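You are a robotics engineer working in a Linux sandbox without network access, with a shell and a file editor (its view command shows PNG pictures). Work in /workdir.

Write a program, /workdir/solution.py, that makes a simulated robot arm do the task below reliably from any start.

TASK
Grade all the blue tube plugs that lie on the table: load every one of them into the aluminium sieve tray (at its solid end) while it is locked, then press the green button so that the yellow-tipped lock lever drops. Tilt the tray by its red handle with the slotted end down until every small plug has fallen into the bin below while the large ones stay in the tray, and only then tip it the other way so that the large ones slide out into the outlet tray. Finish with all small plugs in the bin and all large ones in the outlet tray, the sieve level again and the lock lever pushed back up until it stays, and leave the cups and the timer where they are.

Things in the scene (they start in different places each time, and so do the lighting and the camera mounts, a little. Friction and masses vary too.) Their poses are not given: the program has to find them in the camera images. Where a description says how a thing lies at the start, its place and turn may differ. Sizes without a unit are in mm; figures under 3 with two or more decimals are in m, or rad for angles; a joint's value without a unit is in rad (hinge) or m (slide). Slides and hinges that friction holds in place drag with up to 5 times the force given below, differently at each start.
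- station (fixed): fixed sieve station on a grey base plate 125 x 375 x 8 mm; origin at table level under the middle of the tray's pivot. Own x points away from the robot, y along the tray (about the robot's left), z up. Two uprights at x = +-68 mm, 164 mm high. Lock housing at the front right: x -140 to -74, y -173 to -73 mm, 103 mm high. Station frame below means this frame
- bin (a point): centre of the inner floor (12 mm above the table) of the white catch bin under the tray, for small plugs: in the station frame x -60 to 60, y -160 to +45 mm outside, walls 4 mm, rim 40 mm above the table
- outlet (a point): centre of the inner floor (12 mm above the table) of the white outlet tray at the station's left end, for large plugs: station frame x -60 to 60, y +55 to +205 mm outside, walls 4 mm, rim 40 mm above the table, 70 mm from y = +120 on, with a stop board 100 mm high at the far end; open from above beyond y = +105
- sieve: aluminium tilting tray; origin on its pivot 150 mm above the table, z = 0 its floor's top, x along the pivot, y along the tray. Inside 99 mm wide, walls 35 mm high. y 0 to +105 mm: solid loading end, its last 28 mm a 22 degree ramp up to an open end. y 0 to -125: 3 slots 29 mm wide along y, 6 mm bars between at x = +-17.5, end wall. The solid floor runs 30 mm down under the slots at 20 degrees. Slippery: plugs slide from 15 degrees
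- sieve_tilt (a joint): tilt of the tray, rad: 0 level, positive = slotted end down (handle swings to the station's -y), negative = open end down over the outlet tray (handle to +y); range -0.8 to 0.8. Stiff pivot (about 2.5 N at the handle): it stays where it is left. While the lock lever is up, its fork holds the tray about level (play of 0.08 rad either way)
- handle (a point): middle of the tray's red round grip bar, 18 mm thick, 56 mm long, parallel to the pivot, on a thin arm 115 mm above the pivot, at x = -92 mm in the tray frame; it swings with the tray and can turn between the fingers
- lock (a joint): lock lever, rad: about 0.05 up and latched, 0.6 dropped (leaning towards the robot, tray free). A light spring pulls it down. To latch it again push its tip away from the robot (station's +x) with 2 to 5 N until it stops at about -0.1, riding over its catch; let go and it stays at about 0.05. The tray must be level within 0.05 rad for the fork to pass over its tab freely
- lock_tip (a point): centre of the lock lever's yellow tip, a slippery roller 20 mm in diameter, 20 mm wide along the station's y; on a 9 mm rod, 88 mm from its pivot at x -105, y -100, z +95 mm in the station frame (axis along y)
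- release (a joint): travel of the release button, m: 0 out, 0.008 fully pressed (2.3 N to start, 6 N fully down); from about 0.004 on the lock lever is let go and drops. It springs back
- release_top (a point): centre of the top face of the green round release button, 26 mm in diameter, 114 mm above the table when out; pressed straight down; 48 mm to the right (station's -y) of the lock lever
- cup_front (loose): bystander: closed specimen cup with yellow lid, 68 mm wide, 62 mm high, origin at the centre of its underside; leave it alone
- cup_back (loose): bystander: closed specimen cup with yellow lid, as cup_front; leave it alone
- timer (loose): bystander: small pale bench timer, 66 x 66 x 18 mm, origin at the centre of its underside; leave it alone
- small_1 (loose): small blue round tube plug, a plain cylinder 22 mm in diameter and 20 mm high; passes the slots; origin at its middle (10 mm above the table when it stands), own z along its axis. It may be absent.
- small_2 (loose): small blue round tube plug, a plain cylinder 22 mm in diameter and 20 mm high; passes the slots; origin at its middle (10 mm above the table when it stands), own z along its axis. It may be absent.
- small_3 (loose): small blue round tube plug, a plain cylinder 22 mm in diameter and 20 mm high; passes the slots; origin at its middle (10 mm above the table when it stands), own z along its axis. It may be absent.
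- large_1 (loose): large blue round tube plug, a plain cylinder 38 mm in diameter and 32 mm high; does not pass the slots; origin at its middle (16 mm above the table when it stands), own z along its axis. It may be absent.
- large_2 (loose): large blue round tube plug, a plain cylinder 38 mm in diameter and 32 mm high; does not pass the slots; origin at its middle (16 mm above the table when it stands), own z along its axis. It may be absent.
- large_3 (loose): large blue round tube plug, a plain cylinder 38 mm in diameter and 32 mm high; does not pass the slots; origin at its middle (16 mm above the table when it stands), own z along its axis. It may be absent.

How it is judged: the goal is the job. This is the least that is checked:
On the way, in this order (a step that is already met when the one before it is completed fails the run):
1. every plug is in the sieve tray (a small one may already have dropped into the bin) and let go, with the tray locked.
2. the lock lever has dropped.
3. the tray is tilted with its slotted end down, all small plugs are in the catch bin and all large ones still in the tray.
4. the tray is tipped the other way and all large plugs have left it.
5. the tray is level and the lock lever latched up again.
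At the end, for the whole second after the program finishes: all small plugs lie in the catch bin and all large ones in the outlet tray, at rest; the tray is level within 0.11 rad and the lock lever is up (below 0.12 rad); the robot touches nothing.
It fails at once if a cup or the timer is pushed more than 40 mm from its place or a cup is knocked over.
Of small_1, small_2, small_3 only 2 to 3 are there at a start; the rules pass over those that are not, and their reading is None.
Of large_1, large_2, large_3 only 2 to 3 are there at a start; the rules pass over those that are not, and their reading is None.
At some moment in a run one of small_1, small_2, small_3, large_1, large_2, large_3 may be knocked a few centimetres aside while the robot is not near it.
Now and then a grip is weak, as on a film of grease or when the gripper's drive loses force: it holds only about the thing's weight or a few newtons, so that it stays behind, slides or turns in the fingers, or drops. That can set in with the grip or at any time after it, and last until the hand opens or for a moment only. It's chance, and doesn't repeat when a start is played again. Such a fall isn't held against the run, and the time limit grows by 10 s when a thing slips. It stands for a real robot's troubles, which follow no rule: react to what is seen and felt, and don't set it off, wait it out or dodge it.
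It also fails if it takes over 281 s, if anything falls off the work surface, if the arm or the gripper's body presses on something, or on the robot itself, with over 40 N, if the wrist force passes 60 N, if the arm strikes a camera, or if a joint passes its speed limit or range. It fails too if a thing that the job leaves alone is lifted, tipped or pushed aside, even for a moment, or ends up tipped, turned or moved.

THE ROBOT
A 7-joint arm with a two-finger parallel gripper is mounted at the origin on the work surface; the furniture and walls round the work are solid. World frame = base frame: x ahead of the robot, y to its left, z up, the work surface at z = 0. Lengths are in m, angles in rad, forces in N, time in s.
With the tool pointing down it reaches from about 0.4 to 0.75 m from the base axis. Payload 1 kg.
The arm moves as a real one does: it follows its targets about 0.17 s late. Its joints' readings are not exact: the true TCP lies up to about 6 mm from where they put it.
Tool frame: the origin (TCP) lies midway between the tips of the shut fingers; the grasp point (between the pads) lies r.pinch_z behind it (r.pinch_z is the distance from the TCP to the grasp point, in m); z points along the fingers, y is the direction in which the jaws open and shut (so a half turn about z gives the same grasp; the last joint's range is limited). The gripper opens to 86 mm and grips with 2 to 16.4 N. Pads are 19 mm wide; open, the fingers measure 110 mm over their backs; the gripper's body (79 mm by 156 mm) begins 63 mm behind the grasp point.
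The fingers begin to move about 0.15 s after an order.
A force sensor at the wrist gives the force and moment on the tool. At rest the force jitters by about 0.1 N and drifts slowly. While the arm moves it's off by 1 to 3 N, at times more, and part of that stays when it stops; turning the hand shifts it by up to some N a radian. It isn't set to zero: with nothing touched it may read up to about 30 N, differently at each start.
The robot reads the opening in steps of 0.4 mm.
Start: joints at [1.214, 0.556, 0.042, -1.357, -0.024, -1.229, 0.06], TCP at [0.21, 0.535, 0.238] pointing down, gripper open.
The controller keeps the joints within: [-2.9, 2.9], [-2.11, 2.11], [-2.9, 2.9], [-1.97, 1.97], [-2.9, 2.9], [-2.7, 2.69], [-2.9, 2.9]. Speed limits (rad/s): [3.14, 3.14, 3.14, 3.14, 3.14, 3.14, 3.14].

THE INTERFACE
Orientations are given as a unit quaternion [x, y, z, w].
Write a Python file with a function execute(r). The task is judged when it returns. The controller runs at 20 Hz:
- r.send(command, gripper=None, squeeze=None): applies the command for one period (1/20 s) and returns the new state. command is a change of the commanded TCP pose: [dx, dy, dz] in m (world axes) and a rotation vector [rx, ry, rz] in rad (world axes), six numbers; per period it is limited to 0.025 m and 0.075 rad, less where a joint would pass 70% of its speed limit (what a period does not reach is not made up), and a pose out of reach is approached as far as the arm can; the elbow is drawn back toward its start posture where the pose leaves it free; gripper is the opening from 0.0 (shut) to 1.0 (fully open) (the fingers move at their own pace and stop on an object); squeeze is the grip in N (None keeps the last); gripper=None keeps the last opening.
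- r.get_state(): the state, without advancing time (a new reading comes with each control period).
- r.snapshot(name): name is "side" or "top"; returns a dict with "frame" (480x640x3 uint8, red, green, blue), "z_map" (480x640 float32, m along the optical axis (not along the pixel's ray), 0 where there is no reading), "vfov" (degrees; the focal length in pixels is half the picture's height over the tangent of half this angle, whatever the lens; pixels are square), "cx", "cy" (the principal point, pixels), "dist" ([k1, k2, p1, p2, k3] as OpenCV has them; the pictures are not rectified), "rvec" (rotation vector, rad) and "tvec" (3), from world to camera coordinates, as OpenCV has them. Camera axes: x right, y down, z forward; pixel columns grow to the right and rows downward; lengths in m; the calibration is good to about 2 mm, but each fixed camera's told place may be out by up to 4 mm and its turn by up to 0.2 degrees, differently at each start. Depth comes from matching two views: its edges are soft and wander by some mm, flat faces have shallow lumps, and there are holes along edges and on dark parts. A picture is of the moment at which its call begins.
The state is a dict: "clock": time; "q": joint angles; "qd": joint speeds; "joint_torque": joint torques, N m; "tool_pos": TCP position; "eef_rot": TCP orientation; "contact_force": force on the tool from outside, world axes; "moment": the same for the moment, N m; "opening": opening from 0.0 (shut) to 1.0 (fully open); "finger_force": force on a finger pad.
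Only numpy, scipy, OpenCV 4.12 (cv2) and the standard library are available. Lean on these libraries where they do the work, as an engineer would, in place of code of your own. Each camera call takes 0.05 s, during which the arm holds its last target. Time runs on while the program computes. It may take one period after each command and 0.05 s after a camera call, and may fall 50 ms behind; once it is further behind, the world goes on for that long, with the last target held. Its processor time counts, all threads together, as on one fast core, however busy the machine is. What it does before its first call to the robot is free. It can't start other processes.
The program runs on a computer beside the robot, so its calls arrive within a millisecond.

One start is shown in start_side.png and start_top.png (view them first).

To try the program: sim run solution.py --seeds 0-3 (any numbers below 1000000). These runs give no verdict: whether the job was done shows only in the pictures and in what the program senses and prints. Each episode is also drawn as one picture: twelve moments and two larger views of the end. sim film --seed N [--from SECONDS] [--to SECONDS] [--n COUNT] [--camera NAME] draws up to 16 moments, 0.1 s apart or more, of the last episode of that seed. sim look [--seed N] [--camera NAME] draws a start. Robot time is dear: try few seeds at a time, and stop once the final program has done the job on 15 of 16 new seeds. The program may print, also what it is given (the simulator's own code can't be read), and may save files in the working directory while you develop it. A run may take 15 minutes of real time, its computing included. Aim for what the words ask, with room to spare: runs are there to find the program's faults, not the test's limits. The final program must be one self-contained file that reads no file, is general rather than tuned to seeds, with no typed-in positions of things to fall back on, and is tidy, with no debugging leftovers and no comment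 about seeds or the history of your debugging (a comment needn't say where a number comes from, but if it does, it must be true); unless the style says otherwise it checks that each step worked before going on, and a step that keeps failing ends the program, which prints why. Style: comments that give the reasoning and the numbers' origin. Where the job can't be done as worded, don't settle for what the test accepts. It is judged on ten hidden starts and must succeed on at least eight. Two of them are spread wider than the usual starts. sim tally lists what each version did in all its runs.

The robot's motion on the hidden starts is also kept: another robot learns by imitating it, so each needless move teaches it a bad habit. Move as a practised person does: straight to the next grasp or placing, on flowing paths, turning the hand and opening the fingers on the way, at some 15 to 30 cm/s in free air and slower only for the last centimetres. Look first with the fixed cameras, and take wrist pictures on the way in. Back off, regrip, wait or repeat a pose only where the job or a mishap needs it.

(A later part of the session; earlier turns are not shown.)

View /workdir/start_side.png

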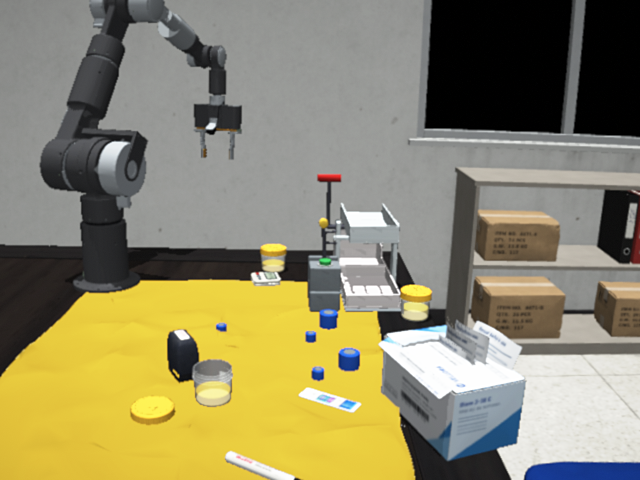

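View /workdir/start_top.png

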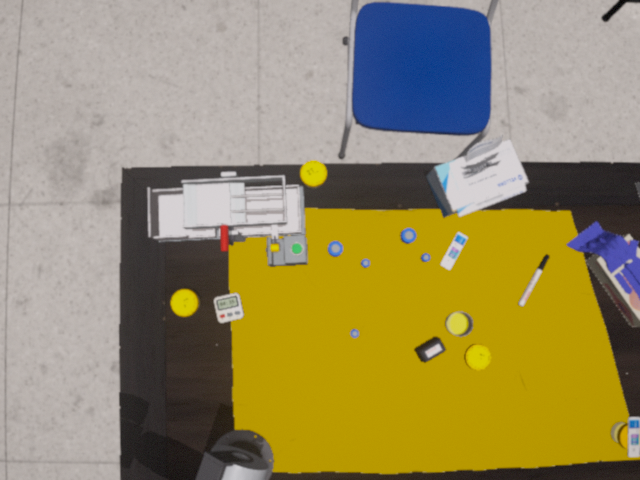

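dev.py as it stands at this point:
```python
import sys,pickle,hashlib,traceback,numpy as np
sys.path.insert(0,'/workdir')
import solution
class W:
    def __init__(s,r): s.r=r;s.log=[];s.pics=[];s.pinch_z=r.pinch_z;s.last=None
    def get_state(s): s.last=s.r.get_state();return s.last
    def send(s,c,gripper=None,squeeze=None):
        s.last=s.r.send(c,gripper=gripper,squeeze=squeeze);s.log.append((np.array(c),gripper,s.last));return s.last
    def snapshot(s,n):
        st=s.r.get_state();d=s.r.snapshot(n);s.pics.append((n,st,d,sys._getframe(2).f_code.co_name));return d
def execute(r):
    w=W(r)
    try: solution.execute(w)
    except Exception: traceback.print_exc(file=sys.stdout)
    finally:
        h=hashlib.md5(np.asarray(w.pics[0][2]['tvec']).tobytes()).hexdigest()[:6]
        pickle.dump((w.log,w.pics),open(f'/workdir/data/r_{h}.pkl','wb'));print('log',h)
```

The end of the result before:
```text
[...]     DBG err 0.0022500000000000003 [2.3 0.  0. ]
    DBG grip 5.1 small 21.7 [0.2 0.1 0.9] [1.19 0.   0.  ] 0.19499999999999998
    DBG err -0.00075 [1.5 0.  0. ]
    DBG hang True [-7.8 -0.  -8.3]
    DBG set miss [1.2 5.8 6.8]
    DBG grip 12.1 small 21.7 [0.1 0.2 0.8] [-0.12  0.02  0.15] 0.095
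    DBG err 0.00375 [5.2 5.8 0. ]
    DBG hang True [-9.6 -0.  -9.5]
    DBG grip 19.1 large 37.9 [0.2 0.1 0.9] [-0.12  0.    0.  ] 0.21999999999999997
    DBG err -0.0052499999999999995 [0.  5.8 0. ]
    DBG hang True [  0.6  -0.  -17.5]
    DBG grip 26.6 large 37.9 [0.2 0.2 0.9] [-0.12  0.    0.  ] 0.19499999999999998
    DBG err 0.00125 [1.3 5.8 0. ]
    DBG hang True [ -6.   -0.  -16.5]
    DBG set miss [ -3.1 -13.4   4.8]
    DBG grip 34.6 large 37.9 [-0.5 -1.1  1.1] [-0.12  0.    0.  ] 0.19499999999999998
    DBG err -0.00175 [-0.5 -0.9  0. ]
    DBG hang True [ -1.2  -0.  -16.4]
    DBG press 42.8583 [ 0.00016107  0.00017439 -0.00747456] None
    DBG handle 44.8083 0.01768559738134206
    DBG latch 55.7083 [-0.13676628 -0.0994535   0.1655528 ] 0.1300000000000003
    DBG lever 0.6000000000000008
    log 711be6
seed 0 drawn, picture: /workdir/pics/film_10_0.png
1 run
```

View /workdir/pics/film_10_0.png

```bash
cd /workdir; cat > sheet.py <<'E'
import sys,pickle,cv2,numpy as np,solution as S
h=sys.argv[1];cam=sys.argv[2];who=sys.argv[3].split(',') if len(sys.argv)>3 else None
log,pics=pickle.load(open(f'data/r_{h}.pkl','rb'));st=S.Station(S.View(pics[0][2]));ims=[]
for n,s,d,f in pics:
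    if n!=cam or (who and f not in who): continue
    V=S.View(d)
    c,sz=(st.world([-.03,0,.19]),(130,180)) if cam=='side' else (st.world([-.04,-.0,.1]),(200,130))
    u,v=V.project(c)[0].round()
    im=cv2.resize(cv2.getRectSubPix(V.rgb[...,::-1].copy(),(sz[0]+1,sz[1]+1),(u,v)),None,fx=3,fy=3,interpolation=cv2.INTER_CUBIC)
    cv2.putText(im,f"{f} {s['clock']:.1f}",(4,16),0,.55,(0,0,255),2);ims.append(im)
k=5 if cam=='side' else 3
while len(ims)%k: ims.append(ims[0]*0)
cv2.imwrite(f'pics/sheet_{cam}.png',np.vstack([np.hstack(ims[i:i+k]) for i in range(0,len(ims),k)]))
E
python3 sheet.py 711be6 side; python3 sheet.py 711be6 top
cat > tr.py <<'E'
import sys,pickle,numpy as np,solution as S
np.set_printoptions(precision=1,suppress=True,linewidth=170)
log,pics=pickle.load(open(f'data/r_{sys.argv[1]}.pkl','rb'));st=S.Station(S.View(pics[0][2]));a,b,k=map(float,sys.argv[2:5]);f0=None
p=S.START_TCP.copy()
for i,(c,g,s) in enumerate(log):
    p+=c[:3]
    if a<=s['clock']<=b and i%k==0:
        if f0 is None:f0=s['contact_force']
        print('%.2f'%s['clock'],st.local(s['tool_pos'])*1e3,'cmd-',(p-s['tool_pos'])@st.rot*1e3,'F',(s['contact_force']-f0)@st.rot,'op %.1f ff %.1f'%(s['opening']*86,s['finger_force']),np.round(s['q'],2).tolist())
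E
python3 tr.py 711be6 41.5 43.2 1; echo; python3 tr.py 711be6 44 54 4;echo; python3 tr.py 711be6 54.3 56.3 1
```

View /workdir/pics/sheet_side.png

View /workdir/pics/sheet_top.png

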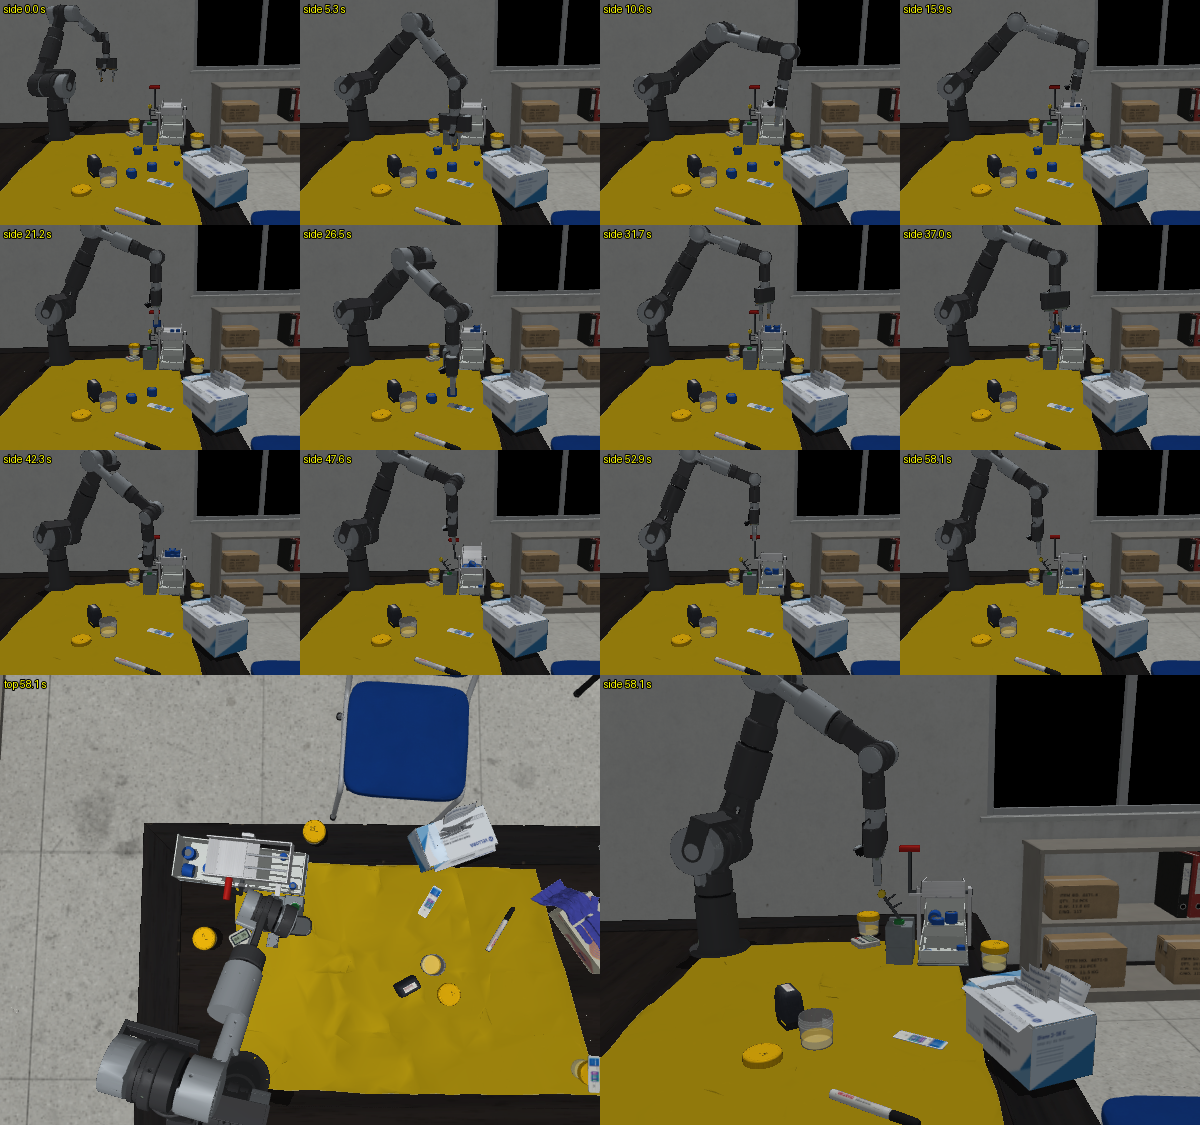

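```text
41.51 [ -98.9 -150.4  173.7] cmd- [ -5.7   6.  -32.6] F [0. 0. 0.] op 0.4 ff 0.0 [-0.69, 0.57, 0.3, -1.58, 0.29, -1.16, -0.44]
41.56 [ -99.2 -148.8  165.7] cmd- [ -5.4   5.5 -30.7] F [ 0.7 -0.1  1.1] op 0.4 ff 0.0 [-0.69, 0.58, 0.3, -1.58, 0.3, -1.15, -0.45]
41.61 [ -99.9 -147.2  157.6] cmd- [ -4.8   4.6 -26.9] F [ 1.4  0.2 -0.1] op 0.4 ff 0.0 [-0.69, 0.59, 0.3, -1.59, 0.3, -1.13, -0.46]
41.66 [-100.5 -146.6  150.4] cmd- [ -4.2   4.4 -22.2] F [0.5 0.4 0.1] op 0.4 ff 0.0 [-0.69, 0.6, 0.3, -1.6, 0.3, -1.12, -0.47]
41.71 [-101.4 -147.1  143.8] cmd- [ -3.2   5.1 -16.8] F [ 1.1 -0.2 -0.5] op 0.4 ff 0.0 [-0.69, 0.61, 0.29, -1.61, 0.31, -1.1, -0.48]
41.76 [-102.6 -146.7  138.3] cmd- [ -2.    4.7 -11.9] F [ 0.6  0.9 -0.3] op 0.4 ff 0.0 [-0.69, 0.62, 0.29, -1.61, 0.31, -1.1, -0.48]
41.81 [-103.3 -145.3  134.4] cmd- [-1.3  3.3 -8.7] F [-0.2  0.1 -0.5] op 0.4 ff 0.0 [-0.69, 0.62, 0.29, -1.62, 0.31, -1.09, -0.48]
41.86 [-103.3 -144.1  131.8] cmd- [-1.3  2.1 -7.2] F [0.  0.2 0.3] op 0.4 ff 0.0 [-0.68, 0.63, 0.29, -1.62, 0.32, -1.09, -0.49]
41.91 [-103.3 -143.3  129.9] cmd- [-1.3  1.3 -6.6] F [0.6 0.2 0.5] op 0.4 ff 0.0 [-0.68, 0.63, 0.28, -1.62, 0.32, -1.08, -0.49]
41.96 [-103.5 -143.1  128.3] cmd- [-1.1  1.1 -6.4] F [ 0.5 -0.1  0.5] op 0.4 ff 0.0 [-0.68, 0.63, 0.28, -1.62, 0.32, -1.08, -0.49]
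42.01 [-103.7 -142.9  126.6] cmd- [-0.9  0.9 -6.2] F [0.8 0.2 0.3] op 0.4 ff 0.0 [-0.68, 0.63, 0.28, -1.62, 0.32, -1.08, -0.49]
42.06 [-103.9 -142.6  124.9] cmd- [-0.7  0.6 -6. ] F [1.  0.4 0.3] op 0.4 ff 0.0 [-0.68, 0.64, 0.28, -1.62, 0.32, -1.07, -0.5]
42.11 [-104.  -142.3  123.3] cmd- [-0.6  0.3 -5.8] F [0.4 0.4 0.6] op 0.4 ff 0.0 [-0.67, 0.64, 0.27, -1.62, 0.32, -1.07, -0.5]
42.16 [-104.2 -142.   121.6] cmd- [-0.4  0.  -5.6] F [0.7 0.2 0.4] op 0.4 ff 0.0 [-0.67, 0.64, 0.27, -1.62, 0.32, -1.07, -0.5]
42.21 [-104.3 -141.9  120. ] cmd- [-0.3 -0.1 -5.4] F [1.2 1.  0.4] op 0.4 ff 0.0 [-0.67, 0.64, 0.27, -1.62, 0.32, -1.07, -0.5]
42.26 [-104.4 -141.9  118.4] cmd- [-0.2 -0.2 -5.3] F [0.8 0.5 0.6] op 0.4 ff 0.0 [-0.67, 0.65, 0.27, -1.63, 0.33, -1.06, -0.5]
42.31 [-104.4 -141.8  117.3] cmd- [-0.2 -0.2 -5.6] F [ 0.3 -0.5  3.7] op 0.4 ff 1.8 [-0.67, 0.65, 0.27, -1.63, 0.33, -1.06, -0.51]
42.36 [-104.4 -141.9  116.4] cmd- [-0.2 -0.1 -6. ] F [0.1 0.1 3.5] op 0.4 ff 1.5 [-0.67, 0.65, 0.27, -1.63, 0.33, -1.06, -0.51]
42.41 [-104.4 -141.9  114.5] cmd- [-0.2 -0.2 -5.1] F [-0.   0.2  1.7] op 0.4 ff 0.6 [-0.67, 0.65, 0.26, -1.63, 0.33, -1.06, -0.51]
42.46 [-104.4 -141.8  113. ] cmd- [-0.2 -0.2 -4.4] F [ 0.  -0.4  4. ] op 0.4 ff 2.0 [-0.67, 0.66, 0.26, -1.63, 0.33, -1.05, -0.51]
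42.51 [-104.4 -141.9  112.2] cmd- [-0.2 -0.2 -4. ] F [-0.  -0.1  5. ] op 0.4 ff 2.2 [-0.66, 0.66, 0.26, -1.63, 0.33, -1.05, -0.51]
42.56 [-104.4 -141.9  111.1] cmd- [-0.2 -0.2 -3.1] F [-0.5 -0.3  5.2] op 0.4 ff 2.4 [-0.66, 0.66, 0.26, -1.63, 0.33, -1.05, -0.52]
42.61 [-104.4 -141.8  110.4] cmd- [-0.2 -0.2 -2.4] F [-0.2 -0.2  5.7] op 0.4 ff 2.6 [-0.66, 0.66, 0.26, -1.63, 0.33, -1.05, -0.52]
42.66 [-104.4 -141.8  110. ] cmd- [-0.2 -0.2 -2. ] F [ 0.2 -0.1  5.8] op 0.4 ff 2.7 [-0.66, 0.66, 0.26, -1.63, 0.33, -1.05, -0.52]
42.71 [-104.4 -141.8  109.7] cmd- [-0.2 -0.2 -1.7] F [ 0.1 -0.4  6. ] op 0.4 ff 2.7 [-0.66, 0.66, 0.26, -1.63, 0.33, -1.05, -0.52]
42.76 [-104.5 -141.8  109.5] cmd- [-0.2 -0.2 -1.5] F [ 0.1 -0.4  6.6] op 0.4 ff 3.2 [-0.66, 0.66, 0.25, -1.63, 0.33, -1.05, -0.52]
42.81 [-104.4 -141.9  109.6] cmd- [-0.2 -0.1 -1.6] F [ 0.4 -0.3  6.9] op 0.4 ff 3.3 [-0.66, 0.66, 0.25, -1.63, 0.34, -1.05, -0.52]
42.86 [-104.5 -141.8  109.5] cmd- [-0.2 -0.2 -1.5] F [ 0.3 -0.3  7.5] op 0.4 ff 3.5 [-0.66, 0.66, 0.25, -1.63, 0.34, -1.05, -0.52]
42.96 [-104.4 -141.8  109.5] cmd- [-0.2 -0.2 -1.3] F [ 0.5 -0.6  7.9] op 0.4 ff 3.7 [-0.66, 0.66, 0.25, -1.63, 0.34, -1.05, -0.52]
43.01 [-104.5 -141.8  109.5] cmd- [-0.2 -0.2 -0.3] F [ 0.4 -0.6  8. ] op 0.4 ff 3.8 [-0.66, 0.66, 0.25, -1.63, 0.34, -1.05, -0.52]
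43.06 [-104.5 -141.8  109.5] cmd- [-0.1 -0.2  2.2] F [ 0.7 -0.6  8. ] op 0.4 ff 3.8 [-0.66, 0.66, 0.25, -1.63, 0.34, -1.05, -0.52]
43.11 [-104.5 -141.8  109.5] cmd- [-0.2 -0.2  6.5] F [ 0.7 -0.5  7.9] op 0.4 ff 3.7 [-0.66, 0.66, 0.25, -1.63, 0.34, -1.05, -0.52]
43.16 [-104.5 -141.8  109.6] cmd- [-0.1 -0.2 12.6] F [ 2.3 -0.8  6.3] op 0.4 ff 3.0 [-0.65, 0.66, 0.25, -1.63, 0.34, -1.05, -0.52]

44.11 [-95.7 -66.9 277.2] cmd- [ 4.  32.7 19.9] F [0. 0. 0.] op 50.2 ff 0.0 [-0.29, 0.39, 0.17, -1.5, 0.08, -1.28, -0.03]
44.31 [-94.5 -21.2 291.6] cmd- [ 2.9 20.2 -1.9] F [-0.1  1.8 -0.6] op 50.2 ff 0.0 [-0.15, 0.38, 0.17, -1.48, -0.01, -1.3, 0.13]
44.51 [-91.9   1.4 288.4] cmd- [  0.3  -0.4 -21.9] F [ 0.   2.1 -0. ] op 50.2 ff 0.0 [-0.07, 0.38, 0.16, -1.48, -0.05, -1.27, 0.21]
44.71 [-92.5   0.7 263.7] cmd- [  0.9   0.3 -11.8] F [-0.   0.1 -1.9] op 50.2 ff 0.0 [-0.06, 0.41, 0.14, -1.52, -0.06, -1.22, 0.22]
44.91 [-91.9   0.3 253.2] cmd- [ 0.3  0.7 -2.2] F [-0.1  0.9 -1.2] op 50.2 ff 0.0 [-0.05, 0.42, 0.13, -1.54, -0.06, -1.19, 0.22]
45.11 [-91.7   0.2 251.9] cmd- [ 0.1  0.8 -0.9] F [-0.6  0.3 -1.2] op 30.3 ff 0.0 [-0.04, 0.42, 0.12, -1.54, -0.05, -1.19, 0.21]
45.36 [-91.7  -4.4 251.8] cmd- [ 0.1  5.4 -0.8] F [ 0.9 -5.4  0.7] op 17.7 ff 14.0 [-0.03, 0.42, 0.1, -1.54, -0.06, -1.19, 0.21]
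45.56 [-91.7  -4.4 251.8] cmd- [ 0.1  1.6 -0.9] F [ 1.5 -6.2  2.4] op 17.7 ff 14.0 [-0.03, 0.42, 0.1, -1.53, -0.05, -1.19, 0.2]
45.76 [-91.8  -3.7 251.3] cmd- [ 0.2 -7.9 -1.1] F [-1.   1.3 11.1] op 17.7 ff 14.0 [-0.07, 0.42, 0.1, -1.53, 0.02, -1.18, 0.14]
45.96 [-91.8  -2.3 250.4] cmd- [  0.2 -18.3  -1.8] F [-2.3  9.5 13.6] op 17.7 ff 14.0 [-0.13, 0.42, 0.11, -1.53, 0.12, -1.18, 0.04]
46.16 [-91.7  -9.6 250.2] cmd- [  0.1 -19.9  -4. ] F [-1.1 10.1  6.4] op 17.7 ff 14.0 [-0.21, 0.42, 0.13, -1.53, 0.21, -1.19, -0.06]
46.36 [-91.8 -18.8 249.2] cmd- [  0.2 -19.3  -6.2] F [-1.8  8.7 11.1] op 17.7 ff 14.0 [-0.29, 0.43, 0.14, -1.53, 0.3, -1.21, -0.16]
46.56 [-91.9 -28.3 247.3] cmd- [  0.2 -17.3  -7.7] F [-1.9  7.5 15.7] op 17.7 ff 14.0 [-0.37, 0.45, 0.16, -1.53, 0.38, -1.24, -0.25]
46.76 [-91.9 -36.5 245. ] cmd- [  0.3 -11.   -6.3] F [-3.5  5.9 18. ] op 17.7 ff 14.0 [-0.43, 0.47, 0.17, -1.52, 0.43, -1.26, -0.31]
46.96 [-91.9 -38.4 244.4] cmd- [ 0.3 -9.1 -5.7] F [-2.8  5.1 17.1] op 17.7 ff 14.0 [-0.44, 0.48, 0.17, -1.52, 0.44, -1.27, -0.33]
47.16 [-91.8 -40.7 242.7] cmd- [ 0.2 -6.8 -4.1] F [-1.8  2.8 13.2] op 17.7 ff 14.0 [-0.45, 0.48, 0.17, -1.52, 0.44, -1.27, -0.33]
47.36 [-91.8 -40.9 242.5] cmd- [ 0.1 -6.5 -3.8] F [-1.8  3.7 11.5] op 17.7 ff 14.0 [-0.45, 0.48, 0.17, -1.52, 0.44, -1.27, -0.33]
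47.56 [-91.8 -40.8 242.5] cmd- [ 0.1 -6.6 -3.8] F [-1.7  3.8 11.4] op 17.7 ff 14.0 [-0.45, 0.48, 0.17, -1.52, 0.44, -1.27, -0.33]
47.86 [-91.8 -40.8 242.5] cmd- [ 0.1 -5.4 -3.2] F [-1.6  3.9 11.5] op 17.7 ff 14.0 [-0.45, 0.48, 0.17, -1.52, 0.44, -1.27, -0.33]
48.06 [-91.8 -41.2 241.9] cmd- [0.2 3.3 1.1] F [-3.2 -1.1 17.6] op 17.7 ff 14.0 [-0.43, 0.48, 0.17, -1.52, 0.41, -1.26, -0.3]
48.26 [-91.7 -42.5 240.5] cmd- [ 0.1 15.9  6.5] F [-2.2 -8.7  0.3] op 17.7 ff 14.0 [-0.35, 0.46, 0.14, -1.53, 0.31, -1.22, -0.21]
48.46 [-91.6 -34.2 243.3] cmd- [ 0.  19.3  6.3] F [-0.6 -9.7 -1.4] op 17.7 ff 14.0 [-0.24, 0.44, 0.11, -1.53, 0.21, -1.2, -0.09]
48.66 [-91.6 -22.7 246.2] cmd- [ 0.  19.8  4.6] F [  0.6 -11.6   2.3] op 17.7 ff 14.0 [-0.13, 0.43, 0.09, -1.53, 0.09, -1.18, 0.04]
48.86 [-91.5 -10.3 247.8] cmd- [-0.1 19.4  2.7] F [  4.6 -10.9  -6.9] op 17.7 ff 14.0 [-0.02, 0.43, 0.06, -1.53, -0.02, -1.18, 0.17]
49.06 [-91.5   1.3 247.8] cmd- [-0.1 19.6  1.1] F [  5.9 -11.8  -6.2] op 17.7 ff 14.0 [0.09, 0.46, 0.03, -1.52, -0.13, -1.2, 0.3]
49.26 [-91.6  12.9 246.4] cmd- [-0.  19.6 -0.5] F [  4.5 -10.8  -5.7] op 17.7 ff 14.0 [0.19, 0.49, 0.01, -1.5, -0.24, -1.24, 0.41]
49.46 [-91.6  24.3 243.5] cmd- [ 0.  19.4 -2.2] F [  5.1 -11.8  -3.7] op 17.7 ff 14.0 [0.28, 0.54, -0.02, -1.48, -0.33, -1.28, 0.51]
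49.66 [-91.7  35.6 239.3] cmd- [ 0.1 18.6 -3.6] F [  4.4 -10.8  -2.4] op 17.7 ff 14.0 [0.37, 0.6, -0.04, -1.45, -0.41, -1.34, 0.6]
49.86 [-91.8  46.1 233.7] cmd- [ 0.2 17.7 -4.7] F [  4.1 -11.   -1.6] op 17.7 ff 14.0 [0.44, 0.66, -0.06, -1.42, -0.47, -1.4, 0.67]
50.06 [-91.9  56.3 226.8] cmd- [ 0.3 11.2 -0.8] F [ 4.6 -9.9 -1.6] op 17.7 ff 14.0 [0.5, 0.73, -0.08, -1.38, -0.52, -1.45, 0.72]
50.26 [-92.2  59.8 224.5] cmd- [0.5 7.8 1.4] F [  3.6 -10.2  -1.3] op 17.7 ff 14.0 [0.52, 0.75, -0.09, -1.37, -0.53, -1.47, 0.74]
50.46 [-92.3  59.9 224.8] cmd- [0.7 7.7 1.2] F [ 2.6 -9.4 -1.4] op 17.7 ff 14.0 [0.52, 0.76, -0.1, -1.37, -0.53, -1.47, 0.74]
50.66 [-92.3  59.9 224.9] cmd- [0.7 7.7 1.1] F [ 2.6 -9.  -2. ] op 17.7 ff 14.0 [0.53, 0.76, -0.11, -1.37, -0.53, -1.47, 0.74]
50.86 [-92.3  59.9 224.8] cmd- [0.7 7.7 1.1] F [ 3.1 -9.2 -2.6] op 17.7 ff 14.0 [0.53, 0.76, -0.11, -1.36, -0.52, -1.47, 0.74]
51.16 [-92.3  59.9 224.9] cmd- [0.7 7.3 1.4] F [ 3.1 -9.1 -2.5] op 17.7 ff 14.0 [0.54, 0.76, -0.12, -1.36, -0.52, -1.47, 0.73]
51.36 [-92.3  60.8 224.3] cmd- [ 0.7 -1.3  7.8] F [ 1.7 -8.7  0.3] op 17.7 ff 14.0 [0.53, 0.76, -0.12, -1.36, -0.51, -1.46, 0.72]
51.56 [-92.2  63.  224. ] cmd- [  0.6 -17.3  16.4] F [  1.7   3.1 -10.9] op 17.7 ff 14.0 [0.49, 0.69, -0.11, -1.39, -0.43, -1.38, 0.66]
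51.76 [-92.2  52.5 232.4] cmd- [  0.6 -21.8  13.9] F [ 0.4  5.8 -7.4] op 17.7 ff 14.0 [0.4, 0.61, -0.09, -1.43, -0.33, -1.31, 0.55]
51.96 [-92.2  39.4 240. ] cmd- [  0.6 -24.3   9.8] F [-1.2  8.1 -4.5] op 17.7 ff 14.0 [0.29, 0.54, -0.07, -1.46, -0.21, -1.25, 0.42]
52.16 [-92.2  24.7 245.7] cmd- [  0.6 -22.    5.2] F [-1.8 10.3  1.6] op 17.7 ff 14.0 [0.17, 0.48, -0.04, -1.48, -0.08, -1.21, 0.28]
52.36 [-92.2  15.1 248.1] cmd- [  0.6 -14.1   2.9] F [-2.7 10.1  2.8] op 17.7 ff 14.0 [0.09, 0.46, -0.02, -1.49, 0.0, -1.2, 0.18]
52.61 [-92.2  13.7 248.4] cmd- [  0.6 -12.7   2.6] F [-2.3  9.5  3.3] op 17.7 ff 14.0 [0.07, 0.46, -0.02, -1.5, 0.02, -1.19, 0.16]
52.81 [-92.1   8.2 248.1] cmd- [ 0.5 -7.2  2.9] F [-0.6  1.8  0.1] op 29.2 ff 0.6 [0.07, 0.46, -0.02, -1.5, 0.01, -1.19, 0.16]
53.01 [-92.3   3.2 249.2] cmd- [-3.2 -2.2  1.8] F [-0.4  0.9 -0.8] op 39.7 ff 0.0 [0.06, 0.45, -0.02, -1.5, 0.01, -1.19, 0.16]
53.21 [-99.7   2.7 250.8] cmd- [-23.5  -1.7   0.2] F [ 3.8  2.1 -0.7] op 40.1 ff 0.9 [0.06, 0.43, -0.02, -1.53, 0.01, -1.17, 0.16]
53.41 [-124.6    4.5  252.1] cmd- [-30.4 -14.   -8.1] F [ 6.3  7.7 -1.7] op 36.1 ff 3.6 [0.08, 0.38, -0.03, -1.61, 0.02, -1.13, 0.16]
53.61 [-157.8  -18.6  238.9] cmd- [-17.7 -31.1 -22.2] F [ 0.1  0.8 -1.3] op 4.0 ff 0.0 [0.05, 0.33, -0.06, -1.72, 0.06, -1.09, 0.08]
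53.91 [-178.9  -59.3  211.5] cmd- [-10.2 -27.2 -25.2] F [-0.2  1.4 -1.2] op 0.4 ff 0.0 [-0.08, 0.33, -0.07, -1.81, 0.15, -1.01, -0.12]

54.31 [-185.4  -97.8  167.1] cmd- [13.4 -1.2 -4.5] F [0. 0. 0.] op 0.4 ff 0.0 [-0.2, 0.4, -0.08, -1.86, 0.22, -0.92, -0.29]
54.36 [-183.6  -98.8  164.6] cmd- [15.6 -0.2 -1.5] F [-0.6  0.3 -1.3] op 0.4 ff 0.0 [-0.2, 0.41, -0.08, -1.86, 0.22, -0.92, -0.29]
54.41 [-178.4 -100.   164.2] cmd- [14.3  1.  -0.5] F [0.6 0.  0.1] op 0.4 ff 0.0 [-0.2, 0.41, -0.08, -1.85, 0.22, -0.92, -0.29]
54.46 [-173.5 -100.   164.4] cmd- [13.4  0.9 -0.1] F [-0.4 -0.6  0. ] op 0.4 ff 1.2 [-0.2, 0.42, -0.08, -1.83, 0.22, -0.92, -0.29]
54.51 [-171.6  -99.   164.2] cmd- [15.4  0.   0.7] F [-3.2 -0.1  0.6] op 0.4 ff 1.2 [-0.2, 0.43, -0.07, -1.82, 0.22, -0.93, -0.29]
54.56 [-167.6  -98.6  164.1] cmd- [15.3 -0.4  1.3] F [-2.3 -0.3  0.1] op 0.4 ff 1.5 [-0.2, 0.43, -0.07, -1.81, 0.22, -0.94, -0.28]
54.61 [-163.2  -98.2  164.6] cmd- [14.9 -0.8  1.4] F [-2.6 -0.3  1.3] op 0.4 ff 1.6 [-0.21, 0.44, -0.07, -1.8, 0.22, -0.94, -0.28]
54.66 [-158.8  -98.1  165.1] cmd- [14.3 -0.9  1.5] F [-3.9  0.1  0.5] op 0.4 ff 1.5 [-0.21, 0.44, -0.07, -1.79, 0.22, -0.95, -0.28]
54.71 [-154.2  -98.1  165.6] cmd- [13.3 -0.9  1.4] F [-3.5  0.4  0.9] op 0.4 ff 1.5 [-0.21, 0.45, -0.06, -1.78, 0.22, -0.95, -0.27]
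54.76 [-149.9  -98.2  166.2] cmd- [12.3 -0.8  1.3] F [-3.1  0.3  1. ] op 0.4 ff 1.4 [-0.21, 0.46, -0.06, -1.76, 0.22, -0.96, -0.27]
54.81 [-145.8  -98.2  166.7] cmd- [10.9 -0.8  1. ] F [-2.5 -0.4  1.1] op 0.4 ff 1.4 [-0.21, 0.46, -0.06, -1.75, 0.21, -0.96, -0.26]
54.86 [-142.1  -98.3  167.2] cmd- [ 9.4 -0.7  0.8] F [-3.  -0.4  0.8] op 0.4 ff 1.3 [-0.21, 0.47, -0.05, -1.74, 0.21, -0.97, -0.26]
54.91 [-138.9  -98.4  167.5] cmd- [ 7.9 -0.6  0.5] F [-2.3 -0.4  0.4] op 0.4 ff 1.3 [-0.21, 0.47, -0.05, -1.73, 0.21, -0.97, -0.26]
54.96 [-136.6  -98.4  167.8] cmd- [ 7.3 -0.6  0.2] F [-3.7 -0.1  1.3] op 0.4 ff 2.4 [-0.21, 0.47, -0.05, -1.73, 0.21, -0.98, -0.26]
55.01 [-136.6  -98.4  167.6] cmd- [ 8.7 -0.6  0.4] F [-6.1 -0.1  2. ] op 0.4 ff 2.9 [-0.21, 0.48, -0.05, -1.72, 0.21, -0.98, -0.25]
55.06 [-136.5  -98.4  167.5] cmd- [10.1 -0.6  0.5] F [-8.4 -0.   3. ] op 0.4 ff 4.1 [-0.21, 0.48, -0.05, -1.72, 0.21, -0.99, -0.25]
55.11 [-136.4  -98.4  167.3] cmd- [11.6 -0.6  0.7] F [-9.6 -0.3  4.2] op 0.4 ff 5.0 [-0.21, 0.48, -0.05, -1.71, 0.2, -0.99, -0.25]
55.16 [-136.4  -98.4  167.2] cmd- [13.  -0.6  0.8] F [-11.2  -0.2   4.7] op 0.4 ff 5.7 [-0.22, 0.49, -0.05, -1.71, 0.2, -1.0, -0.25]
55.21 [-136.4  -98.4  167. ] cmd- [14.5 -0.6  1. ] F [-12.5   0.1   5.5] op 0.4 ff 6.5 [-0.22, 0.49, -0.04, -1.71, 0.2, -1.0, -0.25]
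55.26 [-136.4  -98.4  166.8] cmd- [16.  -0.6  1.2] F [-14.6   0.1   6.6] op 0.4 ff 7.3 [-0.22, 0.49, -0.04, -1.7, 0.2, -1.01, -0.24]
55.31 [-136.3  -98.4  166.6] cmd- [17.5 -0.6  1.4] F [-15.7   0.1   7.3] op 0.4 ff 8.1 [-0.22, 0.49, -0.04, -1.7, 0.2, -1.01, -0.24]
55.36 [-136.4  -98.4  166.5] cmd- [19.  -0.6  1.5] F [-17.1  -0.    8.2] op 0.4 ff 8.9 [-0.22, 0.49, -0.04, -1.7, 0.2, -1.02, -0.24]
55.41 [-136.4  -98.4  166.3] cmd- [20.3 -0.6  1.7] F [-18.6   0.2   9.2] op 0.4 ff 9.7 [-0.22, 0.5, -0.04, -1.69, 0.2, -1.02, -0.24]
55.46 [-136.4  -98.4  166.1] cmd- [21.3 -0.6  1.9] F [-20.1   0.5   9.9] op 0.4 ff 10.4 [-0.22, 0.5, -0.04, -1.69, 0.19, -1.03, -0.24]
55.51 [-136.4  -98.5  166. ] cmd- [22.1 -0.5  2. ] F [-21.4   0.2  10.7] op 0.4 ff 11.2 [-0.22, 0.5, -0.04, -1.69, 0.19, -1.03, -0.24]
55.56 [-136.4  -98.5  165.8] cmd- [22.5 -0.5  2.2] F [-22.7   0.2  10.8] op 0.4 ff 11.8 [-0.22, 0.5, -0.04, -1.69, 0.19, -1.03, -0.24]
55.61 [-136.4  -98.4  165.7] cmd- [22.7 -0.6  2.3] F [-23.5   0.4  11.5] op 0.4 ff 12.3 [-0.22, 0.5, -0.03, -1.68, 0.19, -1.04, -0.23]
55.66 [-136.4  -98.5  165.6] cmd- [22.8 -0.5  2.4] F [-24.1   0.2  12.1] op 0.4 ff 12.6 [-0.22, 0.5, -0.03, -1.68, 0.19, -1.04, -0.23]
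55.71 [-136.4  -98.5  165.6] cmd- [22.8 -0.5  2.4] F [-24.7   0.1  12.3] op 0.4 ff 12.8 [-0.22, 0.5, -0.03, -1.68, 0.19, -1.04, -0.23]
55.81 [-136.3  -98.4  165.5] cmd- [22.5 -0.6  2.6] F [-25.1   0.3  12.5] op 0.4 ff 13.0 [-0.23, 0.5, -0.03, -1.68, 0.19, -1.04, -0.23]
55.86 [-136.3  -98.4  165.5] cmd- [21.5 -0.6  3. ] F [-25.1   0.3  12.6] op 0.4 ff 13.0 [-0.23, 0.5, -0.03, -1.68, 0.19, -1.04, -0.23]
55.91 [-136.3  -98.4  165.5] cmd- [19.1 -0.6  4.1] F [-25.2   0.4  12.9] op 0.4 ff 13.1 [-0.23, 0.5, -0.03, -1.68, 0.19, -1.04, -0.23]
55.96 [-136.3  -98.4  165.5] cmd- [14.8 -0.6  5.9] F [-25.3   0.6  12.7] op 0.4 ff 13.1 [-0.23, 0.5, -0.03, -1.68, 0.19, -1.04, -0.23]
56.01 [-136.3  -98.4  165.5] cmd- [ 8.7 -0.6  8.5] F [-24.8   0.4  12.7] op 0.4 ff 13.0 [-0.23, 0.5, -0.03, -1.68, 0.19, -1.04, -0.23]
56.06 [-136.4  -98.4  165.6] cmd- [ 1.3 -0.6 11.6] F [-20.1   0.2   5.6] op 0.4 ff 10.4 [-0.23, 0.5, -0.03, -1.69, 0.19, -1.03, -0.23]
56.11 [-136.5  -98.4  165.8] cmd- [-6.7 -0.6 14.9] F [-13.2  -1.2  -5.5] op 0.4 ff 6.8 [-0.23, 0.5, -0.03, -1.7, 0.19, -1.02, -0.23]
56.16 [-136.6  -98.2  167.8] cmd- [-14.1  -0.8  16.2] F [-7.9 -0.7 -4.4] op 0.4 ff 3.7 [-0.23, 0.49, -0.03, -1.7, 0.19, -1.01, -0.23]
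56.21 [-136.6  -98.1  172.8] cmd- [-20.1  -0.9  13.8] F [-2.8 -0.4 -2.4] op 0.4 ff 1.7 [-0.23, 0.47, -0.03, -1.71, 0.19, -1.0, -0.24]
56.26 [-137.7  -98.   178.2] cmd- [-23.3  -1.   10.2] F [ 1.3 -0.1 -0.4] op 0.4 ff 0.5 [-0.23, 0.45, -0.03, -1.72, 0.19, -1.0, -0.24]
```

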